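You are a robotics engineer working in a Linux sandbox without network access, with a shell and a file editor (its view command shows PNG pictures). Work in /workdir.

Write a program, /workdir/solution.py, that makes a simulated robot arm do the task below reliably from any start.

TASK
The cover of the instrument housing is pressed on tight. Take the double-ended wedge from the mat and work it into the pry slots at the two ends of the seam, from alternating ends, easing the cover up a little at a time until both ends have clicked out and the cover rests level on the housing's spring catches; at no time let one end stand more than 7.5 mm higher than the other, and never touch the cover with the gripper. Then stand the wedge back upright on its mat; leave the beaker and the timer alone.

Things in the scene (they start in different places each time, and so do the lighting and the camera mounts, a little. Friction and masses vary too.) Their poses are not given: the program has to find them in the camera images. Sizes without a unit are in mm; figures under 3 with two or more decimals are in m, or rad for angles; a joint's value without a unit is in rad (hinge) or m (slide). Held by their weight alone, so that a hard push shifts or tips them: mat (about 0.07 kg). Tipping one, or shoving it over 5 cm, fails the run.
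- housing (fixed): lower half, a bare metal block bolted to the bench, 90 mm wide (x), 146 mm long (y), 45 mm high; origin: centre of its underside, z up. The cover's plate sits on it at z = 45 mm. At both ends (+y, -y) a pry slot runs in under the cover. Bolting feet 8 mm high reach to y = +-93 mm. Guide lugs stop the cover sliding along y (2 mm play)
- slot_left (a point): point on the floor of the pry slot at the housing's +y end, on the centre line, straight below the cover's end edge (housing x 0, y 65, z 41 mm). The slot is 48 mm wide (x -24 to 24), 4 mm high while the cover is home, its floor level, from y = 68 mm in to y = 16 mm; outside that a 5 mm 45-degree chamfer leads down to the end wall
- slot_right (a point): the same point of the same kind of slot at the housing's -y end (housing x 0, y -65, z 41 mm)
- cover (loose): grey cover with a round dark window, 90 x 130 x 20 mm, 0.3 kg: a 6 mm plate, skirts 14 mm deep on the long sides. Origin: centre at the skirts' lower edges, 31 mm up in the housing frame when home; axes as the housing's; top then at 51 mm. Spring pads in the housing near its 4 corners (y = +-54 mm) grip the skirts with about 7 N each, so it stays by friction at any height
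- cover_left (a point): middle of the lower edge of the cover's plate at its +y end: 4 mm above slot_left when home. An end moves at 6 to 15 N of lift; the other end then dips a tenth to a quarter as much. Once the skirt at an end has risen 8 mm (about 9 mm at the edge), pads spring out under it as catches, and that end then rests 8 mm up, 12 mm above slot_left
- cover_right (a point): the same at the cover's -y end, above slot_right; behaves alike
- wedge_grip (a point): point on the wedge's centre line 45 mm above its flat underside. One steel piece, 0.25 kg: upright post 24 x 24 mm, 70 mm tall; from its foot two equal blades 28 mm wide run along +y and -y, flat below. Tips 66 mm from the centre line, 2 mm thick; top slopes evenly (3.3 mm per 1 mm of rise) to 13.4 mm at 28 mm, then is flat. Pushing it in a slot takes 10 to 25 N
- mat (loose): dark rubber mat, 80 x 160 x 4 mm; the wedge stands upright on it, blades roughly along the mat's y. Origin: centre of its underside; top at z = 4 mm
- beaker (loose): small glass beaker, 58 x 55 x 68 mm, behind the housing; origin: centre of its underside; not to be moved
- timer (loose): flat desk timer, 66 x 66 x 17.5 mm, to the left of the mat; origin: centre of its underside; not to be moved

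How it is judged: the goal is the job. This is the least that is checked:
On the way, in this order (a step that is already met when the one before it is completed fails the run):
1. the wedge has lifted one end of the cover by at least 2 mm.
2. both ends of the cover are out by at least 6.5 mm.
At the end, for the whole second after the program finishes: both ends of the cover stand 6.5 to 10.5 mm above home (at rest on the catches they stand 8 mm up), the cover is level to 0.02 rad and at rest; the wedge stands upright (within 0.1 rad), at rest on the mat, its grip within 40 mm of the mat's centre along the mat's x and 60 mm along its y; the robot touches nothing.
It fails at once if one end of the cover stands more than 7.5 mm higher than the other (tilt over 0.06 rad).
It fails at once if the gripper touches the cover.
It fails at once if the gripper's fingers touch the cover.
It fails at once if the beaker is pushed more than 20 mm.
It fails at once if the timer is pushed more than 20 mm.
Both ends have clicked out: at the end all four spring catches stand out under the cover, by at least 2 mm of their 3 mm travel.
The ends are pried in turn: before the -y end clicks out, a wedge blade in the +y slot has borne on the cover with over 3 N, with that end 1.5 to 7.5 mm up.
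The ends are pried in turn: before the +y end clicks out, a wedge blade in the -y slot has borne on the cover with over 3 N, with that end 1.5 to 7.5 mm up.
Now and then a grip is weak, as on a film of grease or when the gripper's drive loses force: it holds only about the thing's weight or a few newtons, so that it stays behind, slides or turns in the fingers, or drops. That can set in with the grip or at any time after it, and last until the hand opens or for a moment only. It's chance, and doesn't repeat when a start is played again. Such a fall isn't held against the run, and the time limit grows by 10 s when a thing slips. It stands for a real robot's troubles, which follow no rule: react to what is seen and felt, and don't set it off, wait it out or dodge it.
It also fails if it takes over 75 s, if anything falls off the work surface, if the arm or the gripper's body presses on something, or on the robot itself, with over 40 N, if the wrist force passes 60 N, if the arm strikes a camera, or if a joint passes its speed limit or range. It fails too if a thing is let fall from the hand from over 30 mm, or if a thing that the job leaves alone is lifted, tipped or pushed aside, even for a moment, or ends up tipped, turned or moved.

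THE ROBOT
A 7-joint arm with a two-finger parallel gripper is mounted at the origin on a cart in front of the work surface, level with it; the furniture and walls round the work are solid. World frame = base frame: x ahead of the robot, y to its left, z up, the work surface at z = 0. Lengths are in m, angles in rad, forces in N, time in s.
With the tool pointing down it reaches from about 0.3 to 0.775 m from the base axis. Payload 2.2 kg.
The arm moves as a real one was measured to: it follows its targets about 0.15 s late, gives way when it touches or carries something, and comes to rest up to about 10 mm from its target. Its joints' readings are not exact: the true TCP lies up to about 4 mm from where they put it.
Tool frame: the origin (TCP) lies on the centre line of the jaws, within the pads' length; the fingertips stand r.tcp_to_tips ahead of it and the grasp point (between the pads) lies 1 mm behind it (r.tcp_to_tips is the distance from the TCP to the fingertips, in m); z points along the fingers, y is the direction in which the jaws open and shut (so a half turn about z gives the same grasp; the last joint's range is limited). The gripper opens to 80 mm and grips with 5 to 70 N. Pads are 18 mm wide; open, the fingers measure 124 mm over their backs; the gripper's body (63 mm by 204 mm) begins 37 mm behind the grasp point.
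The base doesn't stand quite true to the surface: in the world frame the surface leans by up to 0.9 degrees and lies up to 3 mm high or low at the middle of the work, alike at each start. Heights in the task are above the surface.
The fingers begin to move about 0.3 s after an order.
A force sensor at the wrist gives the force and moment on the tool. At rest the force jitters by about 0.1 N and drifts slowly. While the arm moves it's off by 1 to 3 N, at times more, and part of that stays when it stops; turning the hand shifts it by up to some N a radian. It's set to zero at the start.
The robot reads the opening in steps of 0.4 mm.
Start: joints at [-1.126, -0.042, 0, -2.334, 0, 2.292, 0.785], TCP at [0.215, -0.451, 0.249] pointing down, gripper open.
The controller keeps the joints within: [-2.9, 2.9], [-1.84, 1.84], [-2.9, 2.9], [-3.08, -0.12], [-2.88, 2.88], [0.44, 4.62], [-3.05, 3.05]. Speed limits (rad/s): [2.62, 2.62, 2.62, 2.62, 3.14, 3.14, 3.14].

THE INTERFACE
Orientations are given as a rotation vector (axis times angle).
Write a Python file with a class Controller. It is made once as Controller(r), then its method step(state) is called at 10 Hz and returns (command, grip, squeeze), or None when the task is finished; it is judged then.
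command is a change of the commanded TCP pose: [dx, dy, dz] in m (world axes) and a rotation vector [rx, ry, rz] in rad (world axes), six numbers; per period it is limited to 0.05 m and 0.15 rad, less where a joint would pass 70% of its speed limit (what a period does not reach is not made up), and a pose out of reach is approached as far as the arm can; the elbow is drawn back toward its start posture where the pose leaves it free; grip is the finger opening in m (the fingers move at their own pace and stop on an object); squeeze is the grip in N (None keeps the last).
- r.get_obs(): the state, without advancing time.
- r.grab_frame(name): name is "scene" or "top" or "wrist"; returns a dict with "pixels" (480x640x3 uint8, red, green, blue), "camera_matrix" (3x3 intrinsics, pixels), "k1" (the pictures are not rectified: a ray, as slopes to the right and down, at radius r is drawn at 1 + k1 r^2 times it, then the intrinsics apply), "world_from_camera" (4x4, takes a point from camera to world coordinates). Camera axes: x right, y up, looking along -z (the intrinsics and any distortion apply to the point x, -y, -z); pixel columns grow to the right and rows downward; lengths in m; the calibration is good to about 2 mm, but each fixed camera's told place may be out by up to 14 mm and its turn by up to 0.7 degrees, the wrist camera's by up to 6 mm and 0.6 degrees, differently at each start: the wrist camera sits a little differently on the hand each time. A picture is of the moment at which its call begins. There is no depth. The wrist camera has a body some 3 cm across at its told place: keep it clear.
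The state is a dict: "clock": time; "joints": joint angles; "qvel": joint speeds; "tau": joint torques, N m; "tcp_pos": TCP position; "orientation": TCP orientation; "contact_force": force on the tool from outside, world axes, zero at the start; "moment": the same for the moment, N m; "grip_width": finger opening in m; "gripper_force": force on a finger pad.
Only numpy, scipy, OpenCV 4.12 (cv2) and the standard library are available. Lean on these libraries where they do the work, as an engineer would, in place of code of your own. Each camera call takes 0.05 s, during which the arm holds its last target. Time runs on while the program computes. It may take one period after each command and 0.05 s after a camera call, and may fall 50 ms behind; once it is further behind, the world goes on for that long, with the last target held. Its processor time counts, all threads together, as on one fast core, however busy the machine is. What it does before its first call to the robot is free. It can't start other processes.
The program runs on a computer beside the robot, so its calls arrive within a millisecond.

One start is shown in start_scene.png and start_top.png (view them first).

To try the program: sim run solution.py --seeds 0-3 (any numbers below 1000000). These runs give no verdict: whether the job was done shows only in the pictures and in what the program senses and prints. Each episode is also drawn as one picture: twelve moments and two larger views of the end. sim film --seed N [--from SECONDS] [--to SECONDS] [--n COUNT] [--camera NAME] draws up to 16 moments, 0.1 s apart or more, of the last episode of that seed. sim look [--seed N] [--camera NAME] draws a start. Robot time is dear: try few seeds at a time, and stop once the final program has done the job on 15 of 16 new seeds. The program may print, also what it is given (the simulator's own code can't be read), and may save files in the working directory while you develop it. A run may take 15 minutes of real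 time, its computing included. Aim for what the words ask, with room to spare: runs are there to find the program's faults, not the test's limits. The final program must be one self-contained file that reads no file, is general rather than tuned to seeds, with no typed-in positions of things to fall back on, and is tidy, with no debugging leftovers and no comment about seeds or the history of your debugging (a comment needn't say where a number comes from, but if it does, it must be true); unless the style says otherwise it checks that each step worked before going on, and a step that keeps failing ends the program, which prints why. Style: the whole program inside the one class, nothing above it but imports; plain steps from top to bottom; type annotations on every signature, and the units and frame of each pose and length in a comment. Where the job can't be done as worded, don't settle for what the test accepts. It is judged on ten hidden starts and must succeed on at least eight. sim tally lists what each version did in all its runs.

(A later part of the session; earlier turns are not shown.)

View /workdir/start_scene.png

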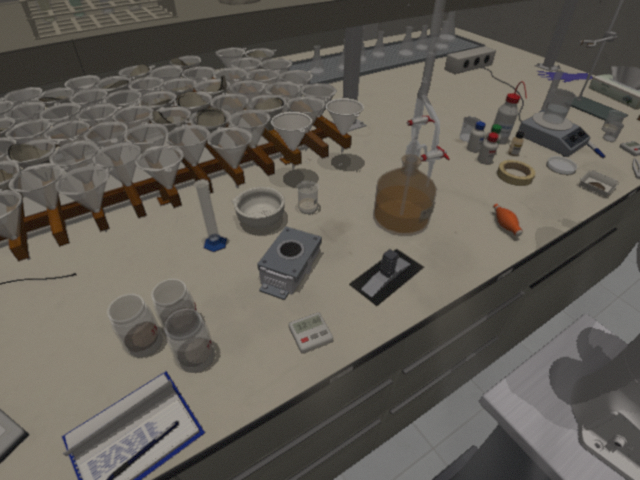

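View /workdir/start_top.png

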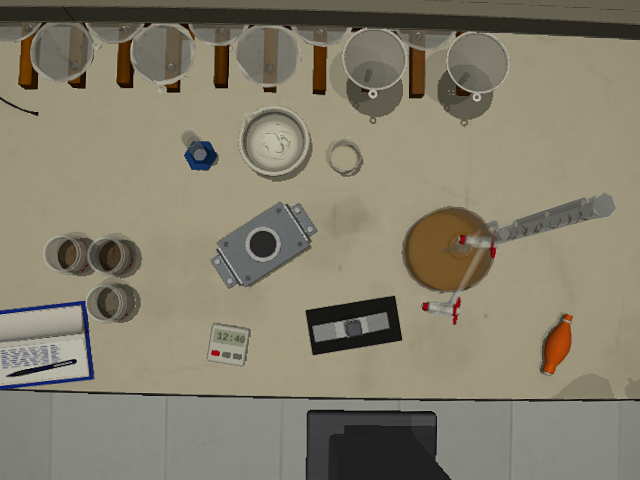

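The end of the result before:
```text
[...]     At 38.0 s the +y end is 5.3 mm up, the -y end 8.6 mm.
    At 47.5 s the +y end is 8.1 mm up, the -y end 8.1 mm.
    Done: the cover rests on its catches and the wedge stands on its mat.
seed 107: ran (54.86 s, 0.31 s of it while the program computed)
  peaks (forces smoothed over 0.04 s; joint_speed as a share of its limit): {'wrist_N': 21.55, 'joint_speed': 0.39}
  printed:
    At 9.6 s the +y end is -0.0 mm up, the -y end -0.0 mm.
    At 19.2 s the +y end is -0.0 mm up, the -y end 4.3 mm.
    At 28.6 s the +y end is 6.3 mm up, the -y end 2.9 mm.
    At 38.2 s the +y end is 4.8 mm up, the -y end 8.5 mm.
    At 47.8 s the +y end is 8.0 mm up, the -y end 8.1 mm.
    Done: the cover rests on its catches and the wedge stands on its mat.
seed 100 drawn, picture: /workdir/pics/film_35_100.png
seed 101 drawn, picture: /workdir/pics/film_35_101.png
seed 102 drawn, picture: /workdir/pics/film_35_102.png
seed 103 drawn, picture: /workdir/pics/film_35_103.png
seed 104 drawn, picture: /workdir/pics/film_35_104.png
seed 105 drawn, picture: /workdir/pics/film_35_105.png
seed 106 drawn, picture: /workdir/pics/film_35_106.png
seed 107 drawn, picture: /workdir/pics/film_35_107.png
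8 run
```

```bash
cd /workdir && md5sum solution.py && sim run solution.py --seeds 108-115 2>&1 | tail -120
```

```text
4d266206cb1e1b6b3ced1c0427c148a6  solution.py
seed 108: ran (54.45 s, 0.5 s of it while the program computed)
  peaks (forces smoothed over 0.04 s; joint_speed as a share of its limit): {'wrist_N': 19.56, 'joint_speed': 0.31}
  printed:
    At 9.7 s the +y end is -0.0 mm up, the -y end 0.0 mm.
    At 18.9 s the +y end is 3.8 mm up, the -y end 0.0 mm.
    At 28.4 s the +y end is 2.5 mm up, the -y end 6.3 mm.
    At 37.9 s the +y end is 9.1 mm up, the -y end 4.9 mm.
    At 47.4 s the +y end is 8.2 mm up, the -y end 8.1 mm.
    Done: the cover rests on its catches and the wedge stands on its mat.
seed 109: ran (53.68 s, 0.48 s of it while the program computed)
  peaks (forces smoothed over 0.04 s; joint_speed as a share of its limit): {'wrist_N': 16.41, 'joint_speed': 0.33}
  printed:
    At 9.8 s the +y end is 0.0 mm up, the -y end -0.0 mm.
    At 19.0 s the +y end is 0.1 mm up, the -y end 4.8 mm.
    At 27.9 s the +y end is 6.3 mm up, the -y end 3.8 mm.
    At 37.5 s the +y end is 5.8 mm up, the -y end 8.6 mm.
    At 46.8 s the +y end is 8.1 mm up, the -y end 8.4 mm.
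    Done: the cover rests on its catches and the wedge stands on its mat.
seed 110: ran (54.7 s, 0.25 s of it while the program computed)
  peaks (forces smoothed over 0.04 s; joint_speed as a share of its limit): {'wrist_N': 18.65, 'joint_speed': 0.35}
  printed:
    At 9.8 s the +y end is 0.0 mm up, the -y end -0.0 mm.
    At 19.3 s the +y end is -0.1 mm up, the -y end 4.6 mm.
    At 28.4 s the +y end is 6.3 mm up, the -y end 3.4 mm.
    At 38.0 s the +y end is 5.2 mm up, the -y end 8.6 mm.
    At 47.5 s the +y end is 8.0 mm up, the -y end 8.2 mm.
    Done: the cover rests on its catches and the wedge stands on its mat.
seed 111: ran (53.28 s, 0.48 s of it while the program computed)
  peaks (forces smoothed over 0.04 s; joint_speed as a share of its limit): {'wrist_N': 17.59, 'joint_speed': 0.32}
  printed:
    At 9.5 s the +y end is 0.0 mm up, the -y end -0.0 mm.
    At 18.4 s the +y end is -0.0 mm up, the -y end 4.2 mm.
    At 27.5 s the +y end is 6.4 mm up, the -y end 2.9 mm.
    At 36.9 s the +y end is 5.0 mm up, the -y end 8.3 mm.
    At 46.3 s the +y end is 8.1 mm up, the -y end 8.0 mm.
    Done: the cover rests on its catches and the wedge stands on its mat.
seed 112: ran (53.87 s, 0.57 s of it while the program computed)
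  peaks (forces smoothed over 0.04 s; joint_speed as a share of its limit): {'wrist_N': 17.91, 'joint_speed': 0.33}
  printed:
    At 9.7 s the +y end is -0.0 mm up, the -y end 0.0 mm.
    At 18.8 s the +y end is 3.7 mm up, the -y end -0.3 mm.
    At 28.1 s the +y end is 3.1 mm up, the -y end 6.5 mm.
    At 37.5 s the +y end is 8.4 mm up, the -y end 5.4 mm.
    At 46.9 s the +y end is 8.4 mm up, the -y end 8.0 mm.
    Done: the cover rests on its catches and the wedge stands on its mat.
seed 113: ran (53.49 s, 0.54 s of it while the program computed)
  peaks (forces smoothed over 0.04 s; joint_speed as a share of its limit): {'wrist_N': 16.93, 'joint_speed': 0.33}
  printed:
    At 9.5 s the +y end is 0.0 mm up, the -y end -0.0 mm.
    At 18.8 s the +y end is -0.3 mm up, the -y end 4.3 mm.
    At 28.0 s the +y end is 5.8 mm up, the -y end 3.9 mm.
    At 37.4 s the +y end is 5.2 mm up, the -y end 8.6 mm.
    At 46.8 s the +y end is 8.1 mm up, the -y end 8.1 mm.
    Done: the cover rests on its catches and the wedge stands on its mat.
seed 114: ran (54.18 s, 0.63 s of it while the program computed)
  peaks (forces smoothed over 0.04 s; joint_speed as a share of its limit): {'wrist_N': 17.86, 'joint_speed': 0.37}
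  printed:
    At 9.8 s the +y end is 0.0 mm up, the -y end 0.0 mm.
    At 19.1 s the +y end is 3.3 mm up, the -y end 0.4 mm.
    At 28.3 s the +y end is 2.7 mm up, the -y end 7.1 mm.
    At 37.8 s the +y end is 8.3 mm up, the -y end 5.9 mm.
    At 47.1 s the +y end is 8.2 mm up, the -y end 8.1 mm.
    Done: the cover rests on its catches and the wedge stands on its mat.
seed 115: ran (53.58 s, 0.62 s of it while the program computed)
  peaks (forces smoothed over 0.04 s; joint_speed as a share of its limit): {'wrist_N': 13.96, 'joint_speed': 0.33}
  printed:
    At 10.0 s the +y end is -0.0 mm up, the -y end 0.0 mm.
    At 19.0 s the +y end is 3.5 mm up, the -y end 0.7 mm.
    At 27.8 s the +y end is 2.9 mm up, the -y end 7.5 mm.
    At 37.2 s the +y end is 7.9 mm up, the -y end 6.3 mm.
    At 46.4 s the +y end is 7.4 mm up, the -y end 8.9 mm.
    Done: the cover rests on its catches and the wedge stands on its mat.
seed 108 drawn, picture: /workdir/pics/film_43_108.png
seed 109 drawn, picture: /workdir/pics/film_43_109.png
seed 110 drawn, picture: /workdir/pics/film_43_110.png
seed 111 drawn, picture: /workdir/pics/film_43_111.png
seed 112 drawn, picture: /workdir/pics/film_43_112.png
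seed 113 drawn, picture: /workdir/pics/film_43_113.png
seed 114 drawn, picture: /workdir/pics/film_43_114.png
seed 115 drawn, picture: /workdir/pics/film_43_115.png
8 run
```

```bash
cd /workdir && sim tally | tail -30; python3 -c "
import cv2
print(cv2.imread('pics/film_43_115.png').shape)"; ls pics | grep -E '_(10[0-9]|11[0-5])\.png'
```

View /workdir/pics/film_43_115.png

```text
versions 1-8: 14 runs
version 9, dev/run.py: 3 runs, on seeds 2-4; peak wrist force 18 N, highest fall 0 mm, largest shift of a thing to be left alone 0 mm
version 10, dev/run.py: 1 runs, on seeds 5; peak wrist force 17 N, highest fall 0 mm, largest shift of a thing to be left alone 0 mm
version 11, dev/run.py: 1 runs, on seeds 6; peak wrist force 14 N, highest fall 7 mm, largest shift of a thing to be left alone 0 mm
version 12, dev/run.py: 1 runs, on seeds 6; peak wrist force 16 N, highest fall 8 mm, largest shift of a thing to be left alone 0 mm
version 13, dev/run.py: 1 runs, on seeds 7; peak wrist force 19 N, highest fall 0 mm, largest shift of a thing to be left alone 0 mm
version 14, dev/run.py: 1 runs, on seeds 8; peak wrist force 15 N, highest fall 11 mm, largest shift of a thing to be left alone 0 mm
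version 15, dev/run.py: 1 runs, on seeds 8; peak wrist force 15 N, highest fall 1 mm, largest shift of a thing to be left alone 0 mm
version 16, dev/run.py: 1 runs, on seeds 9; peak wrist force 20 N, highest fall 39 mm, largest shift of a thing to be left alone 0 mm
version 17, dev/run.py: 1 runs, on seeds 10; peak wrist force 16 N, highest fall 0 mm, largest shift of a thing to be left alone 0 mm
version 18, dev/run.py: 1 runs, on seeds 8; peak wrist force 16 N, highest fall 7 mm, largest shift of a thing to be left alone 0 mm
version 19, dev/run.py: 1 runs, on seeds 11; peak wrist force 16 N, highest fall 8 mm, largest shift of a thing to be left alone 0 mm
version 20, solution.py as it stands: 16 runs, on seeds 100-115; peak wrist force 22 N, highest fall 0 mm, largest shift of a thing to be left alone 0 mm
(1125, 1200, 3)
film_35_100.png
film_35_101.png
film_35_102.png
film_35_103.png
film_35_104.png
film_35_105.png
film_35_106.png
film_35_107.png
film_43_108.png
film_43_109.png
film_43_110.png
film_43_111.png
film_43_112.png
film_43_113.png
film_43_114.png
film_43_115.png
```

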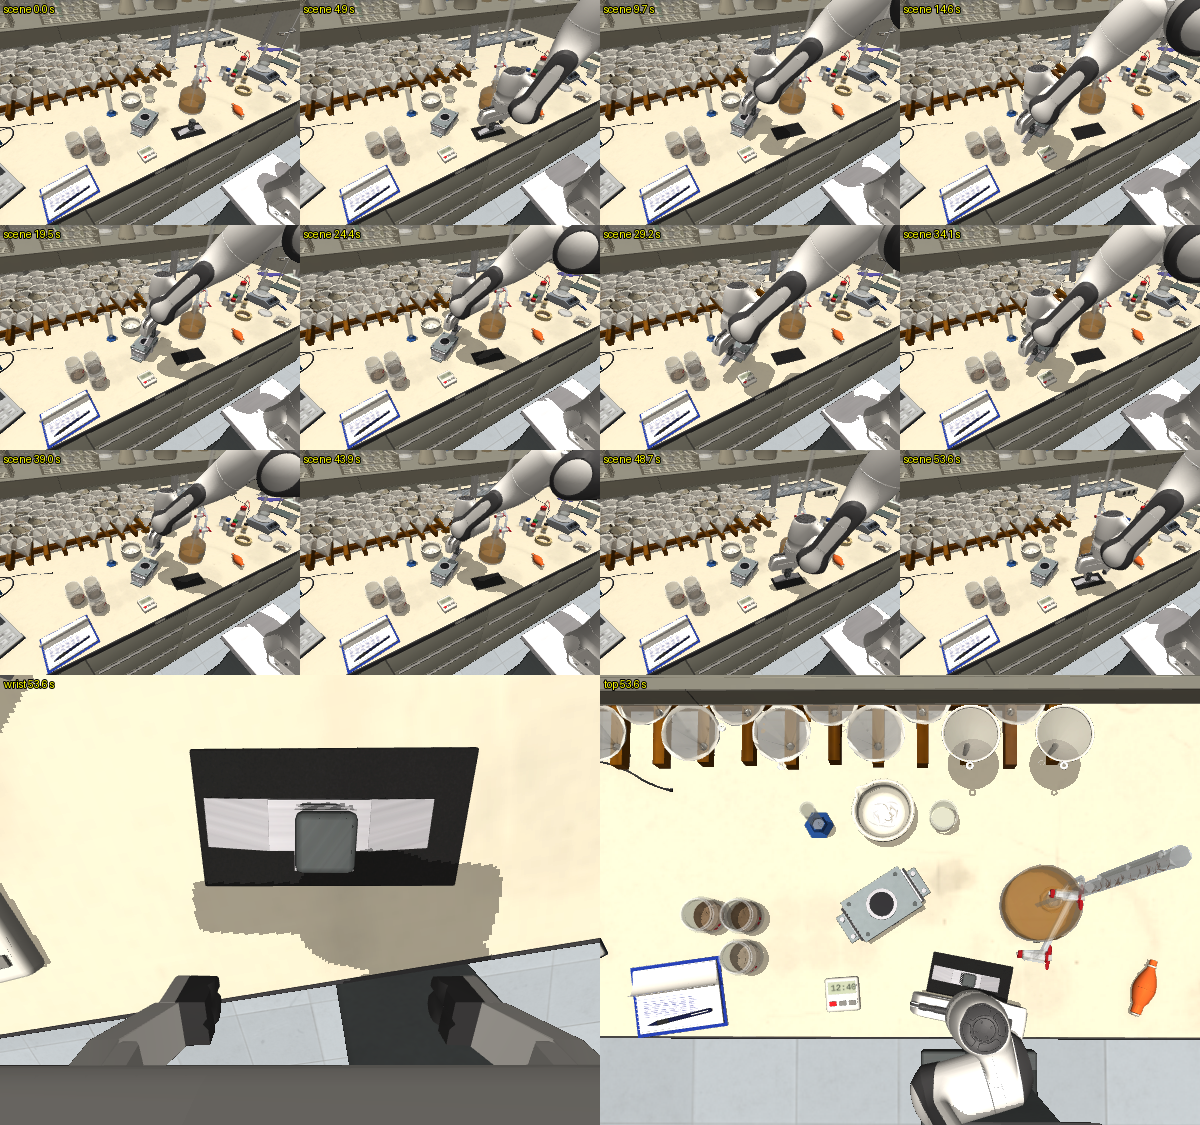

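```bash
cd /workdir && python3 -c "
import cv2,glob,numpy as np
fs=sorted(glob.glob('pics/film_35_10?.png')+glob.glob('pics/film_43_1??.png'))
t=[]
for f in fs:
    i=cv2.resize(cv2.imread(f)[675:],(600,225),interpolation=cv2.INTER_AREA)
    cv2.putText(i,f[-7:-4],(5,215),0,0.7,(0,0,255),2); t.append(i)
t+= [np.zeros_like(t[0])]*2
cv2.imwrite('m.png',np.vstack([np.hstack(t[k:k+3]) for k in range(0,18,3)]))"; sim tally | head -30; md5sum solution.py; grep -n "open(\|seed\|imwrite" solution.py
```

View /workdir/m.png

```text
versions 1-8: 14 runs
version 9, dev/run.py: 3 runs, on seeds 2-4; peak wrist force 18 N, highest fall 0 mm, largest shift of a thing to be left alone 0 mm
version 10, dev/run.py: 1 runs, on seeds 5; peak wrist force 17 N, highest fall 0 mm, largest shift of a thing to be left alone 0 mm
version 11, dev/run.py: 1 runs, on seeds 6; peak wrist force 14 N, highest fall 7 mm, largest shift of a thing to be left alone 0 mm
version 12, dev/run.py: 1 runs, on seeds 6; peak wrist force 16 N, highest fall 8 mm, largest shift of a thing to be left alone 0 mm
version 13, dev/run.py: 1 runs, on seeds 7; peak wrist force 19 N, highest fall 0 mm, largest shift of a thing to be left alone 0 mm
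version 14, dev/run.py: 1 runs, on seeds 8; peak wrist force 15 N, highest fall 11 mm, largest shift of a thing to be left alone 0 mm
version 15, dev/run.py: 1 runs, on seeds 8; peak wrist force 15 N, highest fall 1 mm, largest shift of a thing to be left alone 0 mm
version 16, dev/run.py: 1 runs, on seeds 9; peak wrist force 20 N, highest fall 39 mm, largest shift of a thing to be left alone 0 mm
version 17, dev/run.py: 1 runs, on seeds 10; peak wrist force 16 N, highest fall 0 mm, largest shift of a thing to be left alone 0 mm
version 18, dev/run.py: 1 runs, on seeds 8; peak wrist force 16 N, highest fall 7 mm, largest shift of a thing to be left alone 0 mm
version 19, dev/run.py: 1 runs, on seeds 11; peak wrist force 16 N, highest fall 8 mm, largest shift of a thing to be left alone 0 mm
version 20, solution.py as it stands: 16 runs, on seeds 100-115; peak wrist force 22 N, highest fall 0 mm, largest shift of a thing to be left alone 0 mm
4d266206cb1e1b6b3ced1c0427c148a6  solution.py
```

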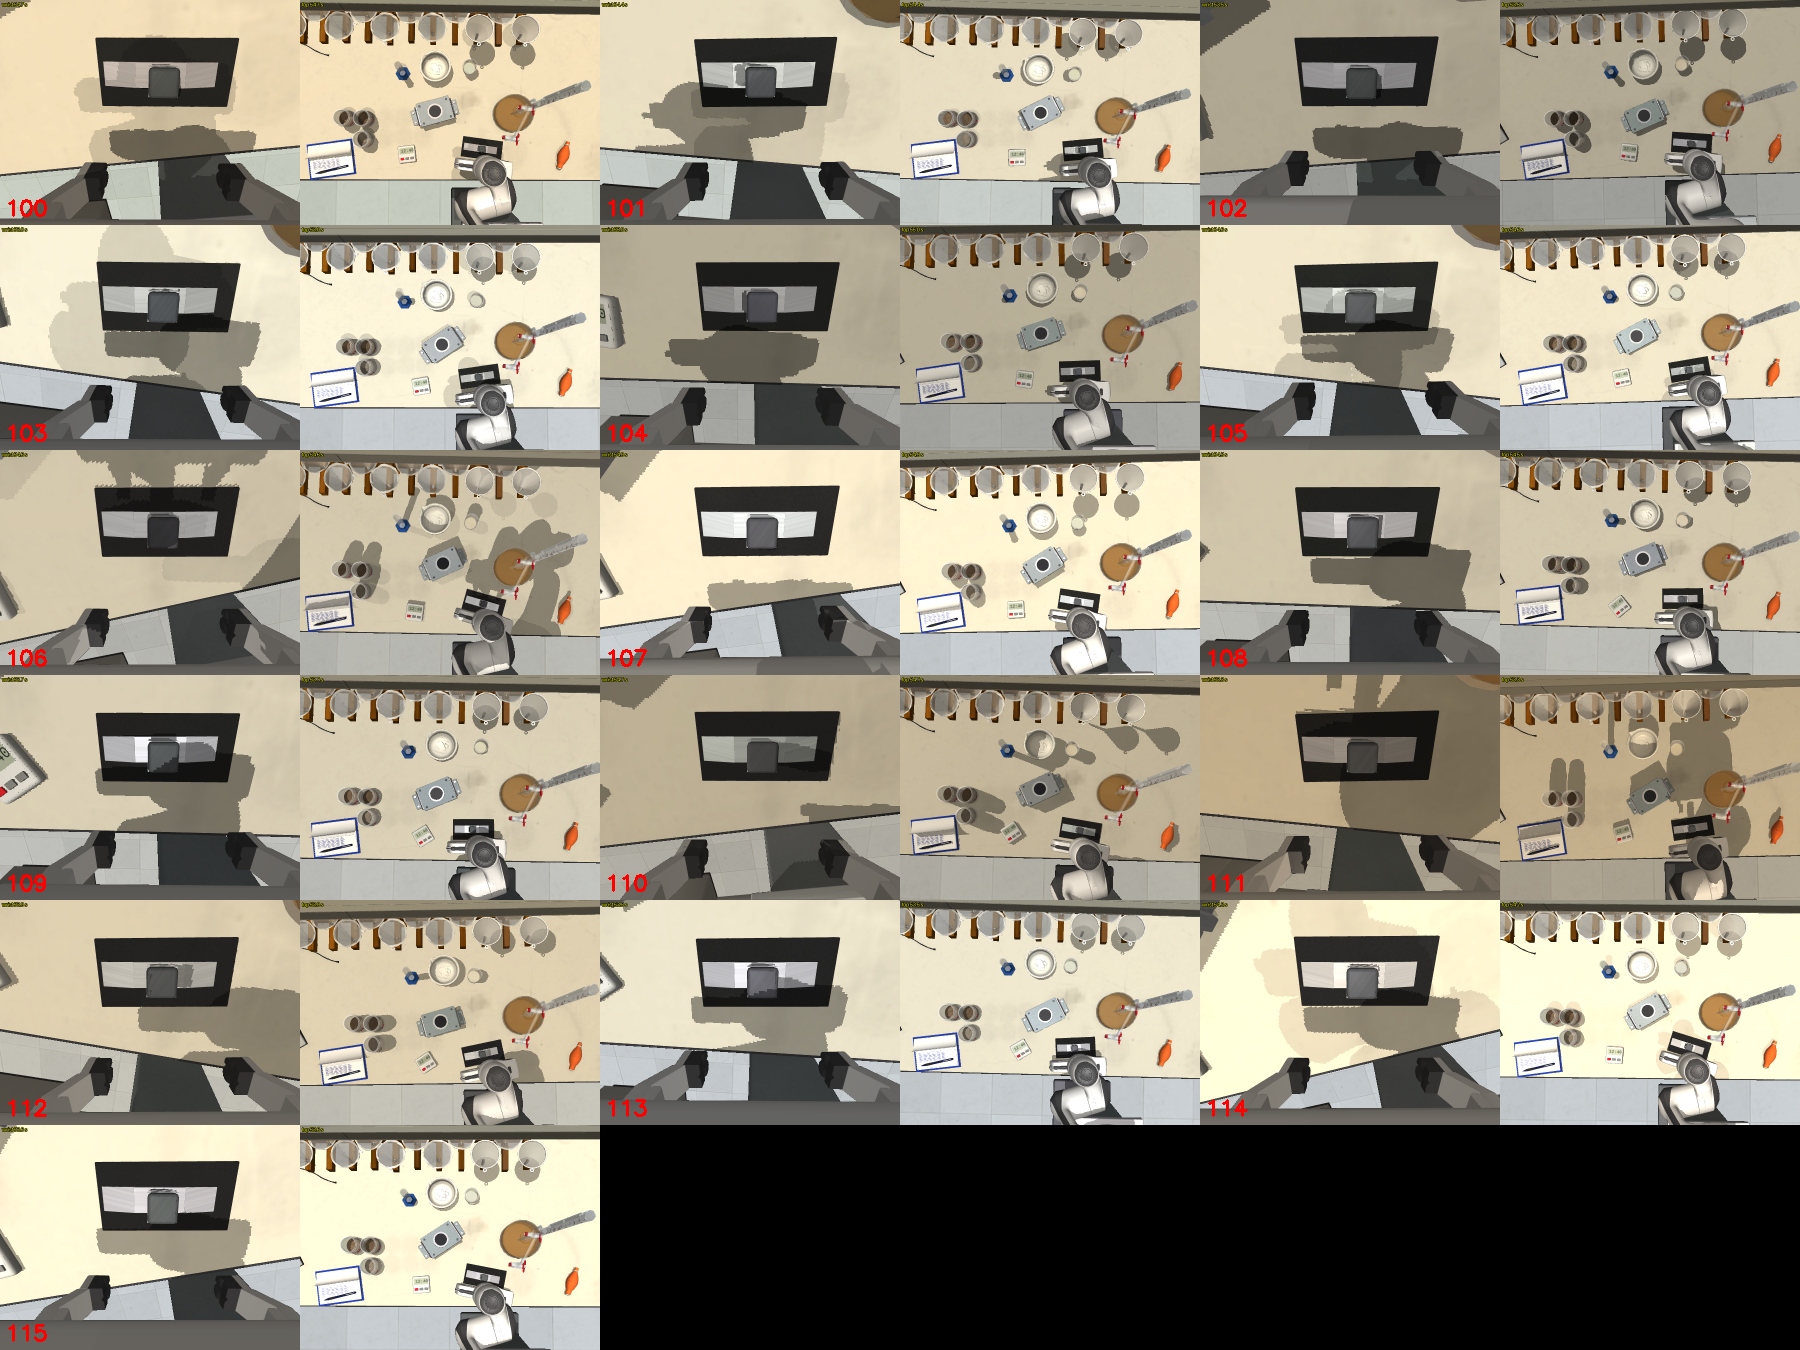

